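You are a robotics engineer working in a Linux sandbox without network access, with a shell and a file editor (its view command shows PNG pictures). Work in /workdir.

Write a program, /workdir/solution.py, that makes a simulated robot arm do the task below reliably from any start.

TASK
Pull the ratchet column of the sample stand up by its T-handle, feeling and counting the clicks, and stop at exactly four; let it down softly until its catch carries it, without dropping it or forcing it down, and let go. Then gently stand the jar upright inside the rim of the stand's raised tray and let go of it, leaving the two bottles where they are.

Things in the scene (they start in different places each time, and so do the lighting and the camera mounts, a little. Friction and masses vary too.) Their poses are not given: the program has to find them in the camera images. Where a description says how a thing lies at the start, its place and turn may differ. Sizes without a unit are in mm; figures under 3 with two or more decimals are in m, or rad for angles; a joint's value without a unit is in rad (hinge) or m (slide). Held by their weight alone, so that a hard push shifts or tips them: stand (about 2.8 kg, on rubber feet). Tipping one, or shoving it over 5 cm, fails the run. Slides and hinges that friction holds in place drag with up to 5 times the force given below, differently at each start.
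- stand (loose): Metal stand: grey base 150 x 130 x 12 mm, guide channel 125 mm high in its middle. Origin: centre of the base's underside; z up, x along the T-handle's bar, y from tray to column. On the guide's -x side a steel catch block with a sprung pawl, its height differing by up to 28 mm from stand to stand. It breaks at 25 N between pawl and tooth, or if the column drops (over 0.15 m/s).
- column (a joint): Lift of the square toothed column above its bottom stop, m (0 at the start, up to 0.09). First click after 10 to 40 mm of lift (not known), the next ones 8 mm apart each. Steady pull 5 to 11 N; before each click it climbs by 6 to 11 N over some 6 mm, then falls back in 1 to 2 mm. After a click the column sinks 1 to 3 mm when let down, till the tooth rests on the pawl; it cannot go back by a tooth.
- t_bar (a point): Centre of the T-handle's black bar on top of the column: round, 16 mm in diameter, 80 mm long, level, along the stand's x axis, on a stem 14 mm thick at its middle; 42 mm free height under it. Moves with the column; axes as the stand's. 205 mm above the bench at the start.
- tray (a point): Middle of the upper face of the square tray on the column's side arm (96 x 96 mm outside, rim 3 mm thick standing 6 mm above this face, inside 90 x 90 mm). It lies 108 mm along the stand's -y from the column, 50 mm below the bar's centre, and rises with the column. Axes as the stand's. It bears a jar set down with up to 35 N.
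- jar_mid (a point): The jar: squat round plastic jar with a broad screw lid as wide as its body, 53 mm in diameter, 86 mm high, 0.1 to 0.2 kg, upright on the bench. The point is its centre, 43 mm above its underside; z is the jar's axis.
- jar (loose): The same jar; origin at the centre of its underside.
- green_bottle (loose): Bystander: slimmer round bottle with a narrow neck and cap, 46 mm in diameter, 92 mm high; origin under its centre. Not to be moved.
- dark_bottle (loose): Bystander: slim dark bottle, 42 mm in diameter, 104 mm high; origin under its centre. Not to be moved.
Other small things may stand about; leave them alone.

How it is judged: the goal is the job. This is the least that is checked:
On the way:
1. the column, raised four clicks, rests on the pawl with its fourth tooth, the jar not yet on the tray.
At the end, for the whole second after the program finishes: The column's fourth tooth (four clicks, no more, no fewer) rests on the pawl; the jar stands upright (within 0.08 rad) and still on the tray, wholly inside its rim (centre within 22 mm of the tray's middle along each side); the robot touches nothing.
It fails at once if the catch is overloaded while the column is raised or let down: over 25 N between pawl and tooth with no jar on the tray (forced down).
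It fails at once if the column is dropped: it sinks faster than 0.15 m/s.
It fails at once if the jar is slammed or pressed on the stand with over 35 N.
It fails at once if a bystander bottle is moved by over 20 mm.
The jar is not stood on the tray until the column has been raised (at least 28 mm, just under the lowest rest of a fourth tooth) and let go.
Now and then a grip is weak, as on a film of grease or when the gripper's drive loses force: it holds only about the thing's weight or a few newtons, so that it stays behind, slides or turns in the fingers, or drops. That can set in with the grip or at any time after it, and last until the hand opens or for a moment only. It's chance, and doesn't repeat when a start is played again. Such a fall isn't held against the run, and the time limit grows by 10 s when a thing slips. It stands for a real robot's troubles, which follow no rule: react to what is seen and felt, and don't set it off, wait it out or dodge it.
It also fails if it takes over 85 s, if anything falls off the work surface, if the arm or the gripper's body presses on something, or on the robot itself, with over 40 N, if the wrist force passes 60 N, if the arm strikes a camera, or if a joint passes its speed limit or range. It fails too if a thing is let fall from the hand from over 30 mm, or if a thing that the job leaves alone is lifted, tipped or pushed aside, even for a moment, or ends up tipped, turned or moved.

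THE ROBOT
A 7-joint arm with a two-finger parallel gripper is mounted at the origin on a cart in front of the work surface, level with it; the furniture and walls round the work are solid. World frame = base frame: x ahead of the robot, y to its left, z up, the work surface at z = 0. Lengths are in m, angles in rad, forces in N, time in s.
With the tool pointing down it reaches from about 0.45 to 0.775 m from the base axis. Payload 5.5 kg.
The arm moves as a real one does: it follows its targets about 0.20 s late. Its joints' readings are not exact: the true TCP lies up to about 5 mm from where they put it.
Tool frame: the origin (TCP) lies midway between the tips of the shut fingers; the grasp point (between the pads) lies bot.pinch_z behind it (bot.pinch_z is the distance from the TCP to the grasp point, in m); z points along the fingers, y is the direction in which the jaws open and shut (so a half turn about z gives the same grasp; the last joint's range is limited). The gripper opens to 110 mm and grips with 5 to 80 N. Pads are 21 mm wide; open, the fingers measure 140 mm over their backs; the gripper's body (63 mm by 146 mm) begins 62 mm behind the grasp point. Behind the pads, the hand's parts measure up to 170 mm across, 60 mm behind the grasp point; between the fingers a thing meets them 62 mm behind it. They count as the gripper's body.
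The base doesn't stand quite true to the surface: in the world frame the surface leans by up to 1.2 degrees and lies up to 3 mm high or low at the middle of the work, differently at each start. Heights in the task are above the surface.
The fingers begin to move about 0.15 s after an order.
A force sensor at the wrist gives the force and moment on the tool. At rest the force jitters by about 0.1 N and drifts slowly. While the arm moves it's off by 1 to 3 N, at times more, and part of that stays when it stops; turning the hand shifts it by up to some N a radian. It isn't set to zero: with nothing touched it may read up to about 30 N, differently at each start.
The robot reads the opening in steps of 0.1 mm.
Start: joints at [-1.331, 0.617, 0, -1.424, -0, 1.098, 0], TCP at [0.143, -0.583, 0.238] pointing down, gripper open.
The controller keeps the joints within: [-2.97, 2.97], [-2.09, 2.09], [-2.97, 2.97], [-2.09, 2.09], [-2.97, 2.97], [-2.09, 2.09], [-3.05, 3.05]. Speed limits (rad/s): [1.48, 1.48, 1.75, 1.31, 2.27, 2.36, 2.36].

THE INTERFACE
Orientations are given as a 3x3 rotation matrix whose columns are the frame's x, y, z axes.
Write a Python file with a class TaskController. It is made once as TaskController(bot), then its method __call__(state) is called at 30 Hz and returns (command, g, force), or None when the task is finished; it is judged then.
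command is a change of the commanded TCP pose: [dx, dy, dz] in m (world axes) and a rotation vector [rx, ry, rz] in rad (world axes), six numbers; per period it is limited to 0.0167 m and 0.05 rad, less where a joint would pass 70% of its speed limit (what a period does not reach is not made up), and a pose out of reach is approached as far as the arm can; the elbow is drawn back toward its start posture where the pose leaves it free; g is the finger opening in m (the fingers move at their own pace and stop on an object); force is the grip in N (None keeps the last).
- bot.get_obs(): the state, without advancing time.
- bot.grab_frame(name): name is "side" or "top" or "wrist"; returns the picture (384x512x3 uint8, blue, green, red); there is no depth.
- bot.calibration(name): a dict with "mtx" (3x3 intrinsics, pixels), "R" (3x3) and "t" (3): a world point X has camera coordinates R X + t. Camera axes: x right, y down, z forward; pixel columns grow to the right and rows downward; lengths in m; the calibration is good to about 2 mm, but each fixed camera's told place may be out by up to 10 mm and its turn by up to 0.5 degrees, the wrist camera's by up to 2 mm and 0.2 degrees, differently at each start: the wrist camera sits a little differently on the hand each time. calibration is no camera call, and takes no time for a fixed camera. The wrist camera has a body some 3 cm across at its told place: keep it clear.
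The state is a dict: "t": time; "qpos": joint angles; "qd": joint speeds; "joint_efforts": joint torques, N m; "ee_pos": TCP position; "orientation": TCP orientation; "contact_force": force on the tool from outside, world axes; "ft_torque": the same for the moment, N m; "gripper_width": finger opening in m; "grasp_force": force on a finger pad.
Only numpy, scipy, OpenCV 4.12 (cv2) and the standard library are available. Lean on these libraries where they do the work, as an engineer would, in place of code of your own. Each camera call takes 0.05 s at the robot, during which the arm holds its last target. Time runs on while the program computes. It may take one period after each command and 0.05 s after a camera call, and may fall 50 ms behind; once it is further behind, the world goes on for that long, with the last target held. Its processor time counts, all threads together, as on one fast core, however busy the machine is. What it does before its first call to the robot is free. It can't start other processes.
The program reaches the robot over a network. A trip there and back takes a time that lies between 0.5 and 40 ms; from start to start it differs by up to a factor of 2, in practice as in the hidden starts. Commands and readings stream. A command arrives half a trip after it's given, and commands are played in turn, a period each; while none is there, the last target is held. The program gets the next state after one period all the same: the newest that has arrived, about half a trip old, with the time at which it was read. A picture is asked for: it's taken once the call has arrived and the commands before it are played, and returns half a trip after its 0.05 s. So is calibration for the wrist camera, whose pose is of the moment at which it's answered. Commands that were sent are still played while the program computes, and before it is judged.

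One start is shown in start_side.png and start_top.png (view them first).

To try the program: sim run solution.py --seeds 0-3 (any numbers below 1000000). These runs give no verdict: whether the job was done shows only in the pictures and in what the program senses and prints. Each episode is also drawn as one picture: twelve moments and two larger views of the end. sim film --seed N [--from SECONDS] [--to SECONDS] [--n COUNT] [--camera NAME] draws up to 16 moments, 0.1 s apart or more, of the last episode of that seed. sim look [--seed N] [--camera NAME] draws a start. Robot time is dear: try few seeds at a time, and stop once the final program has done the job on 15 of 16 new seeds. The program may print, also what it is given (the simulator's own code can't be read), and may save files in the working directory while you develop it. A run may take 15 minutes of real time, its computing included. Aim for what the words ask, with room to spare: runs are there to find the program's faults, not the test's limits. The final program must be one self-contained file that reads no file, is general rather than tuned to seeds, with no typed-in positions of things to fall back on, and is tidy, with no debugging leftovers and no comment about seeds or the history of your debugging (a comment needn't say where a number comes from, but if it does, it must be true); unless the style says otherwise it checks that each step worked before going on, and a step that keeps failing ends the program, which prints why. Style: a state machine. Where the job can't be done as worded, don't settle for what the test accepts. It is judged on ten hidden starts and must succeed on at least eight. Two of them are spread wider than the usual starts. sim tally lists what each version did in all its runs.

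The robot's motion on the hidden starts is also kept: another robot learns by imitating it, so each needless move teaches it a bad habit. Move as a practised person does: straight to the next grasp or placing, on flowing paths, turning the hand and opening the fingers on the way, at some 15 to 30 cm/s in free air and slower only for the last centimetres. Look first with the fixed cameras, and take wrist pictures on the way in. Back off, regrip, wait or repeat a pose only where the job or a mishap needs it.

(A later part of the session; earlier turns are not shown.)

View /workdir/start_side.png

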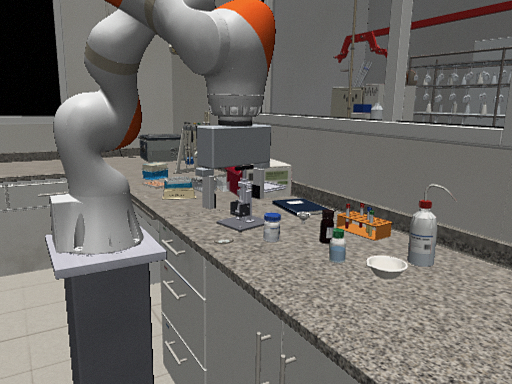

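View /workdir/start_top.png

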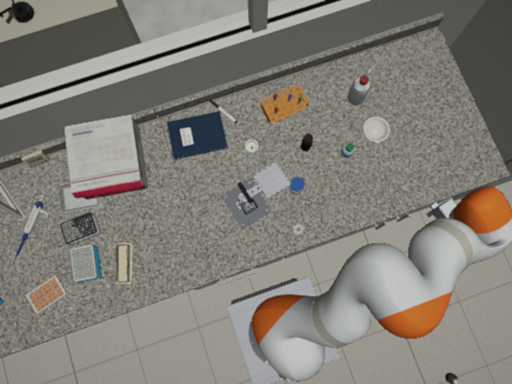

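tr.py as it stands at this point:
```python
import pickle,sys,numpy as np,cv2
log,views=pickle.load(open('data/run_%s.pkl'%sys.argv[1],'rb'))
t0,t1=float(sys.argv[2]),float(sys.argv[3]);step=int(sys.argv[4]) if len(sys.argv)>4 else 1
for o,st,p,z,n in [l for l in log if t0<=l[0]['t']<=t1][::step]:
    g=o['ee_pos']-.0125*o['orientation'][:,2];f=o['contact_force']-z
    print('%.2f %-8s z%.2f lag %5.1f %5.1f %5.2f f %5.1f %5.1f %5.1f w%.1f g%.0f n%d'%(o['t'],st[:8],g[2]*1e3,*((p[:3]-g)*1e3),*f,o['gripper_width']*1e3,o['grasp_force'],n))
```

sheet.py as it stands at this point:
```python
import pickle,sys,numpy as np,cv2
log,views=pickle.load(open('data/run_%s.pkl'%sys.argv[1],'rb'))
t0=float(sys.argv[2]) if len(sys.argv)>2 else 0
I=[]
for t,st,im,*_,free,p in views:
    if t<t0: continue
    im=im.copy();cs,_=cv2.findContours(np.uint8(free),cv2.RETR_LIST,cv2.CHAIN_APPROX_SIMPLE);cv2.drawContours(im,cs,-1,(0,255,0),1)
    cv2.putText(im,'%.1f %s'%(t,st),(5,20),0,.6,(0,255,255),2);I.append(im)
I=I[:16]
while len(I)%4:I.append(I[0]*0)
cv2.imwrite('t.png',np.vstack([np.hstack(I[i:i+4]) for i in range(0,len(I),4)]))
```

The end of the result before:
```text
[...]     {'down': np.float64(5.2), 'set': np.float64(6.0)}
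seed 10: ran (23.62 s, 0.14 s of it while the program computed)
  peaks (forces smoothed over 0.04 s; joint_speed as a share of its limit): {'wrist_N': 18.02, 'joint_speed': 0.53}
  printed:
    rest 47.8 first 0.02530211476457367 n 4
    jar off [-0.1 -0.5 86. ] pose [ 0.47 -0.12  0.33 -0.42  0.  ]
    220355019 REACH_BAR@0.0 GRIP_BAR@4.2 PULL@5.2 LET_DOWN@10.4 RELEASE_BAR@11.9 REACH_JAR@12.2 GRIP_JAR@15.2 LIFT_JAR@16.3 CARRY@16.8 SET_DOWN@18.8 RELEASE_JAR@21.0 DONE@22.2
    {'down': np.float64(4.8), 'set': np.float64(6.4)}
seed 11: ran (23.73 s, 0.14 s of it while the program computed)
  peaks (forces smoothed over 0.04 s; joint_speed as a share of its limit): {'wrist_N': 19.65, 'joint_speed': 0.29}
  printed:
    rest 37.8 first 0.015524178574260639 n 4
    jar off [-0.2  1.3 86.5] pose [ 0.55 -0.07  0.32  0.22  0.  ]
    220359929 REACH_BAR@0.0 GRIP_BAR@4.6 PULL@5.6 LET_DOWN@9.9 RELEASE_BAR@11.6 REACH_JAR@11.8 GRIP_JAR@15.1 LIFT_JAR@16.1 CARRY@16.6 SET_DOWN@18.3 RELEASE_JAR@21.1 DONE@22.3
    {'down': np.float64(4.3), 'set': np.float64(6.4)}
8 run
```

```bash
cd /workdir; cat > fault.py <<'E'

Logged=TaskController
class TaskController(Logged):
    on=None;over=False
    def __call__(s,o):
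        t=o['t'];o=dict(o)
        if s.on is not None and not s.over:
            if MODE in 'AC': o['grasp_force']=max(o['grasp_force'],s.grip)
            if MODE in 'BDF' and t<s.on+DUR+.3:
                o['grasp_force']=s.grip;o['gripper_width']=s.w
        r=super().__call__(o)
        if r is None: return r
        c,g,f=r
        if s.on is None:
            st=s.state.name
            if st=='CARRY' and not hasattr(s,'tc'): s.tc=t
            if {'A':st=='PULL' and s.lift>.005,'B':st=='PULL' and s.clicks==2 and s.lift>s.click_lift(2)+.004,'C':st=='PULL' and s.climbed,
                'D':st=='LIFT_JAR','E':st=='CARRY' and t>s.tc+DUR,'F':st=='PULL' and s.lift>.012}[MODE]:
                s.on=t;s.w=o['gripper_width'];print('fault at',t)
        elif not s.over:
            if g>0.01: s.over=True
            elif MODE in 'AC': f=5
            elif MODE in 'BDF' and t<s.on+DUR: g=s.w+.0018
            elif MODE=='E' and t<s.on+.3: g=.058
        return c,g,f
E
cat > mkf.sh <<'E'
(cat dev.py; echo "MODE='$1';DUR=$2"; cat fault.py) > dev_f.py; sim run dev_f.py --seeds $3 | grep -v peaks
E
sh mkf.sh A 0 7; sh mkf.sh B .2 5; sh mkf.sh F .2 9;  sh mkf.sh D .5 5; sh mkf.sh E .7 6-7
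```

```text
seed 7: ran (27.47 s, 0.12 s of it while the program computed)
  printed:
    fault at 6.6833
    The column rests after 0 clicks; gripping the bar again.
    rest -1.0 first None n 0
    rest 41.9 first 0.019880643866567516 n 4
    jar off [-0.1 -0.1 87.2] pose [0.52 0.04 0.33 0.25 0.  ]
    220412830 REACH_BAR@0.0 GRIP_BAR@4.8 PULL@5.8 LET_DOWN@7.5 RELEASE_BAR@9.1 GRIP_BAR@9.3 PULL@10.2 LET_DOWN@14.9 RELEASE_BAR@16.5 REACH_JAR@16.7 GRIP_JAR@19.6 LIFT_JAR@20.6 CARRY@21.2 SET_DOWN@22.8 RELEASE_JAR@24.9 DONE@26.1
    {'down': np.float64(5.3), 'set': np.float64(7.4)}
seed 7 drawn, picture: /workdir/pics/film_26_7.png
1 run
seed 5: ran (24.84 s, 0.18 s of it while the program computed)
  printed:
    fault at 8.2667
    The column rests after 2 clicks; gripping the bar again.
    rest 18.0 first 0.012801084887725661 n 2
    rest 34.6 first 0.012801084887725661 n 4
    jar off [ 3.6 -1.4 87.1] pose [ 0.59 -0.09  0.31  1.06  0.  ]
    220440983 REACH_BAR@0.0 GRIP_BAR@4.5 PULL@5.5 LET_DOWN@8.6 RELEASE_BAR@8.7 GRIP_BAR@9.0 PULL@10.0 LET_DOWN@12.2 RELEASE_BAR@13.8 REACH_JAR@14.0 GRIP_JAR@17.1 LIFT_JAR@18.0 CARRY@18.6 SET_DOWN@20.2 RELEASE_JAR@22.2 DONE@23.4
    {'down': np.float64(23.5), 'set': np.float64(5.7)}
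seed 5 drawn, picture: /workdir/pics/film_27_5.png
1 run
seed 9: ran (27.25 s, 0.12 s of it while the program computed)
  printed:
    fault at 6.8667
    The column rests after 0 clicks; gripping the bar again.
    rest -0.7 first None n 0
    rest 53.4 first 0.031109341224773074 n 4
    jar off [ 0.  -0.2 85.6] pose [ 0.49 -0.06  0.33  0.6   0.  ]
    220471338 REACH_BAR@0.0 GRIP_BAR@4.4 PULL@5.4 LET_DOWN@7.2 RELEASE_BAR@7.3 GRIP_BAR@7.6 PULL@8.6 LET_DOWN@14.3 RELEASE_BAR@15.8 REACH_JAR@16.0 GRIP_JAR@19.0 LIFT_JAR@20.0 CARRY@20.5 SET_DOWN@22.3 RELEASE_JAR@24.7 DONE@25.9
    {'down': np.float64(41.2), 'set': np.float64(6.5)}
seed 9 drawn, picture: /workdir/pics/film_28_9.png
1 run
seed 5: ran (28.33 s, 0.17 s of it while the program computed)
  printed:
    rest 34.5 first 0.012757300601367122 n 4
    fault at 15.45
    The jar slips; gripping it again.
    jar off [-0.6 -0.6 86.7] pose [ 0.59 -0.09  0.31  1.06  0.  ]
    220500848 REACH_BAR@0.0 GRIP_BAR@4.5 PULL@5.5 LET_DOWN@9.6 RELEASE_BAR@11.2 REACH_JAR@11.4 GRIP_JAR@14.4 LIFT_JAR@15.4 PUT_BACK@16.0 FIND_JAR@18.3 REACH_JAR@19.6 GRIP_JAR@20.5 LIFT_JAR@21.5 CARRY@22.1 SET_DOWN@23.7 RELEASE_JAR@25.7 DONE@26.9
    {'down': np.float64(4.2), 'set': np.float64(6.3)}
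seed 5 drawn, picture: /workdir/pics/film_29_5.png
1 run
seed 6: ran (23.98 s, 0.13 s of it while the program computed)
  printed:
    rest 60.6 first 0.03870812302236498 n 4
    fault at 20.2083
    Stopped in FIND_JAR: the jar is lost
    220527352 REACH_BAR@0.0 GRIP_BAR@4.7 PULL@5.7 LET_DOWN@12.1 RELEASE_BAR@13.7 REACH_JAR@13.9 GRIP_JAR@17.9 LIFT_JAR@18.9 CARRY@19.5 FIND_JAR@20.8
    {'down': np.float64(4.8)}
seed 7: ran (21.33 s, 0.13 s of it while the program computed)
  printed:
    rest 41.9 first 0.019613420188453523 n 4
    fault at 17.5667
    Stopped in FIND_JAR: the jar is lost
    220523688 REACH_BAR@0.0 GRIP_BAR@4.8 PULL@5.8 LET_DOWN@10.6 RELEASE_BAR@12.2 REACH_JAR@12.4 GRIP_JAR@15.3 LIFT_JAR@16.3 CARRY@16.9 FIND_JAR@18.2
    {'down': np.float64(4.5)}
seed 6 drawn, picture: /workdir/pics/film_31_6.png
seed 7 drawn, picture: /workdir/pics/film_31_7.png
2 run
```

```bash
cd /workdir; python3 tr.py 220471338 6.8 7.7; python3 tr.py 220440983 8.2 9.1; python3 tr.py 220412830 6.6 9.3 2; python3 sheet.py 220527352 19; cp t.png t1.png; python3 sheet.py 220523688 16.5; python3 -c "
import cv2,numpy as np;cv2.imwrite('t.png',np.vstack([cv2.imread('t1.png'),cv2.imread('t.png')]))"
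```

View /workdir/t.png

```text
6.80 PULL     z211.88 lag   0.2   0.0  2.42 f   0.8   0.1  -9.6 w15.0 g60 n0
6.83 PULL     z212.23 lag   0.2   0.0  2.47 f   0.9   0.1  -9.3 w15.0 g60 n0
6.87 PULL     z212.50 lag   0.2   0.0  2.60 f   0.9  -0.0  -9.5 w15.0 g60 n0
6.90 PULL     z212.75 lag   0.3   0.0  2.75 f   1.1   0.0  -9.4 w15.0 g60 n0
6.93 PULL     z213.06 lag   0.2   0.0  2.83 f   1.2  -0.2  -9.3 w15.0 g60 n0
6.97 PULL     z213.36 lag   0.2   0.0  2.93 f   1.1  -0.0  -9.5 w15.0 g60 n0
7.00 PULL     z213.70 lag   0.2   0.0  2.99 f   0.5  -0.0  -9.5 w15.0 g60 n0
7.03 PULL     z214.04 lag   0.2   0.0  3.05 f   1.0  -0.1  -9.9 w15.0 g60 n0
7.07 PULL     z214.41 lag   0.2   0.0  3.08 f   1.2   0.3  -9.8 w15.0 g60 n0
7.10 PULL     z214.76 lag   0.3   0.0  0.00 f  -0.2  -0.7  -3.2 w15.0 g60 n0
7.20 LET_DOWN z216.12 lag   0.1  -0.0 -1.76 f   0.5  -0.5  -0.2 w15.0 g60 n0
7.23 LET_DOWN z216.48 lag   0.0  -0.0 -2.51 f   0.0  -0.2  -0.1 w15.0 g60 n0
7.27 LET_DOWN z216.60 lag  -0.0  -0.0 -3.04 f   0.1  -1.5  -1.8 w15.0 g60 n0
7.30 LET_DOWN z216.44 lag  -0.0   0.0  0.00 f  -1.3  -0.9  10.7 w15.0 g60 n0
7.33 RELEASE_ z216.25 lag  -0.1   0.0  0.18 f  -4.1  -1.5  25.1 w15.0 g60 n0
7.37 RELEASE_ z216.08 lag  -0.2  -0.0  0.36 f  -7.3  -2.3  39.0 w13.3 g63 n0
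7.40 RELEASE_ z216.04 lag  -0.3  -0.0  0.39 f  -8.2  -1.7  41.2 w13.3 g63 n0
7.43 RELEASE_ z216.11 lag  -0.3  -0.0  0.33 f  -7.2  -1.7  33.6 w13.3 g62 n0
7.47 RELEASE_ z216.19 lag  -0.2   0.0  0.24 f  -6.1  -1.6  26.3 w13.3 g61 n0
7.50 RELEASE_ z216.26 lag  -0.2  -0.0  0.17 f  -5.0  -1.5  20.3 w13.3 g61 n0
7.53 RELEASE_ z216.23 lag  -0.1  -0.0  0.21 f  -0.9  -0.2  -0.9 w18.1 g0 n0
7.57 GRIP_BAR z216.14 lag  -0.1  -0.0  0.28 f   0.1  -0.1  -0.3 w27.5 g0 n0
7.67 GRIP_BAR z216.25 lag  -0.1  -0.0  0.07 f   0.0  -0.3  -0.0 w47.1 g0 n0
7.70 GRIP_BAR z216.28 lag  -0.2  -0.1 -0.24 f   0.1  -0.2  -0.2 w48.6 g0 n0
8.20 PULL     z220.66 lag   0.5   0.1  3.61 f   0.3  -1.0 -17.2 w15.0 g60 n2
8.23 PULL     z221.03 lag   0.4   0.1  3.64 f   0.7  -1.0 -17.5 w15.0 g60 n2
8.27 PULL     z221.41 lag   0.4   0.1  3.67 f   0.7  -0.9 -17.4 w15.0 g60 n2
8.30 PULL     z221.79 lag   0.5   0.1  3.69 f   0.7  -1.0 -16.9 w15.0 g60 n2
8.33 PULL     z222.18 lag   0.4   0.1  3.69 f   0.7  -0.9 -17.0 w15.0 g60 n2
8.37 PULL     z222.55 lag   0.5   0.1  3.73 f   0.9  -1.2 -17.3 w15.0 g60 n2
8.40 PULL     z222.95 lag   0.5   0.1  3.72 f   0.8  -1.2 -17.8 w15.0 g60 n2
8.43 PULL     z223.32 lag   0.5   0.1  3.76 f   1.0  -1.3 -17.2 w15.0 g60 n2
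8.47 PULL     z223.74 lag   0.5   0.1  3.73 f   0.9  -1.0 -17.4 w15.0 g60 n2
8.50 PULL     z224.13 lag   0.5   0.1  0.00 f  -0.4  -1.2 -11.2 w15.0 g60 n2
8.61 LET_DOWN z226.09 lag   0.0  -0.0 -2.03 f   0.2   0.5   0.4 w15.0 g60 n2
8.64 LET_DOWN z226.44 lag   0.0   0.0 -2.45 f   0.1   0.3   0.1 w15.0 g60 n2
8.68 LET_DOWN z226.59 lag   0.1   0.1 -2.66 f   0.3  -1.2  -3.9 w15.0 g60 n2
8.71 LET_DOWN z226.42 lag  -0.0   0.1  0.00 f  -0.4  -1.2   5.0 w15.0 g60 n2
8.74 RELEASE_ z226.20 lag  -0.1   0.1  0.22 f  -2.2  -1.2  13.4 w15.0 g60 n2
8.78 RELEASE_ z226.01 lag  -0.1   0.0  0.41 f  -3.9  -1.1  20.6 w15.0 g60 n2
8.81 RELEASE_ z225.89 lag  -0.2   0.1  0.53 f  -5.2  -1.1  23.5 w15.0 g60 n2
8.84 RELEASE_ z225.95 lag  -0.2   0.1  0.47 f  -4.6  -1.1  17.2 w15.0 g60 n2
8.88 RELEASE_ z226.02 lag  -0.1   0.1  0.40 f  -4.0  -0.9  13.4 w15.0 g60 n2
8.91 RELEASE_ z226.09 lag  -0.1   0.0  0.33 f  -3.4  -1.1   9.9 w15.0 g60 n2
8.94 RELEASE_ z226.17 lag  -0.1   0.0  0.25 f  -0.0  -0.0  -0.0 w17.9 g0 n2
8.97 GRIP_BAR z226.11 lag  -0.1   0.0  0.29 f  -0.3  -0.0  -0.2 w26.5 g0 n2
9.09 GRIP_BAR z226.28 lag  -0.1  -0.0 -0.01 f  -0.4   0.1   0.1 w47.8 g0 n2
6.62 PULL     z206.61 lag   0.3   0.1  3.38 f   1.5  -0.4  -9.7 w15.0 g60 n0
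6.68 PULL     z207.40 lag   0.3   0.1  3.39 f   1.1  -0.2 -10.6 w15.0 g60 n0
6.83 PULL     z209.05 lag   0.3   0.1  2.53 f  -1.2  -1.1  -3.3 w15.6 g60 n0
6.97 PULL     z210.10 lag   0.3   0.1  2.29 f  -0.4  -1.1  -9.1 w15.8 g60 n0
7.04 PULL     z210.48 lag   0.3   0.1  2.71 f  -0.2  -0.6  -9.9 w15.8 g60 n0
7.11 PULL     z210.97 lag   0.3   0.1  3.01 f   0.0  -0.8  -9.8 w15.8 g60 n0
7.17 PULL     z211.59 lag   0.3   0.1  3.20 f   0.0  -0.6  -9.4 w15.8 g60 n0
7.24 PULL     z212.28 lag   0.3   0.2  3.31 f  -0.0  -0.7  -9.3 w15.8 g60 n0
7.31 PULL     z213.05 lag   0.3   0.1  3.34 f   0.1  -0.6  -9.3 w15.8 g60 n0
7.38 PULL     z213.83 lag   0.3   0.1  3.36 f  -0.2  -0.5  -9.5 w15.8 g60 n0
7.53 LET_DOWN z215.57 lag   0.3   0.1 -1.75 f  -0.2  -0.7  -9.4 w15.8 g60 n0
7.59 LET_DOWN z216.05 lag   0.3   0.1 -3.04 f  -0.4  -1.0  -8.6 w15.8 g60 n0
7.66 LET_DOWN z215.65 lag   0.2   0.1 -3.44 f  -1.4  -0.7  -1.5 w15.8 g60 n0
7.72 LET_DOWN z214.73 lag   0.1   0.1 -3.32 f  -1.5  -1.0  -2.2 w15.8 g60 n0
7.79 LET_DOWN z213.76 lag   0.1   0.0 -2.48 f  -1.1  -0.9  -1.8 w15.8 g60 n0
7.93 LET_DOWN z212.10 lag   0.1   0.0 -0.95 f  -1.1  -0.5  -2.1 w15.8 g60 n0
8.00 LET_DOWN z211.66 lag   0.1   0.0 -0.65 f  -1.2  -0.7  -1.6 w15.8 g60 n0
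8.07 LET_DOWN z211.41 lag   0.1   0.1 -0.53 f  -0.9  -0.4  -1.8 w15.8 g60 n0
8.13 LET_DOWN z211.22 lag   0.1   0.0 -0.47 f  -0.9  -0.4  -1.5 w15.8 g60 n0
8.28 LET_DOWN z210.89 lag   0.1   0.0 -0.28 f  -0.8  -0.6  -2.1 w15.8 g60 n0
8.34 LET_DOWN z210.82 lag   0.1   0.0 -0.34 f  -0.5  -0.5  -1.8 w15.8 g60 n0
8.41 LET_DOWN z210.72 lag   0.1   0.0 -0.38 f  -0.9   0.0  -1.9 w15.8 g60 n0
8.47 LET_DOWN z210.61 lag   0.1   0.0 -0.40 f  -0.5  -0.3  -1.9 w15.8 g60 n0
8.54 LET_DOWN z210.49 lag   0.1   0.0 -0.41 f  -0.6  -0.3  -1.7 w15.8 g60 n0
8.61 LET_DOWN z210.38 lag   0.1   0.0 -0.44 f  -0.5  -0.6  -1.8 w15.8 g60 n0
8.68 LET_DOWN z210.25 lag   0.1   0.0 -0.44 f  -0.3  -0.3  -1.7 w15.8 g60 n0
8.74 LET_DOWN z210.09 lag   0.1   0.0 -0.41 f  -0.3  -0.3  -2.1 w15.8 g60 n0
8.81 LET_DOWN z209.97 lag   0.1   0.0 -0.42 f  -0.3  -0.2  -1.8 w15.8 g60 n0
8.88 LET_DOWN z209.84 lag   0.1   0.0 -0.42 f  -0.3  -0.4  -1.6 w15.8 g60 n0
8.94 LET_DOWN z209.70 lag   0.1   0.1 -0.42 f  -0.6  -0.3  -1.7 w15.8 g60 n0
9.01 LET_DOWN z209.57 lag   0.1   0.0 -0.43 f  -0.2  -0.1  -1.9 w15.8 g60 n0
9.07 LET_DOWN z209.48 lag   0.1   0.0  0.00 f  -1.0  -0.1   1.5 w15.8 g60 n0
9.14 RELEASE_ z209.42 lag   0.1   0.0  0.06 f  -1.6  -0.5   5.2 w15.1 g60 n0
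9.21 RELEASE_ z209.44 lag   0.0  -0.0  0.04 f  -2.2  -0.2   4.4 w15.0 g60 n0
9.28 RELEASE_ z209.44 lag   0.1   0.0  0.03 f  -1.8  -0.3   2.8 w15.0 g60 n0
```

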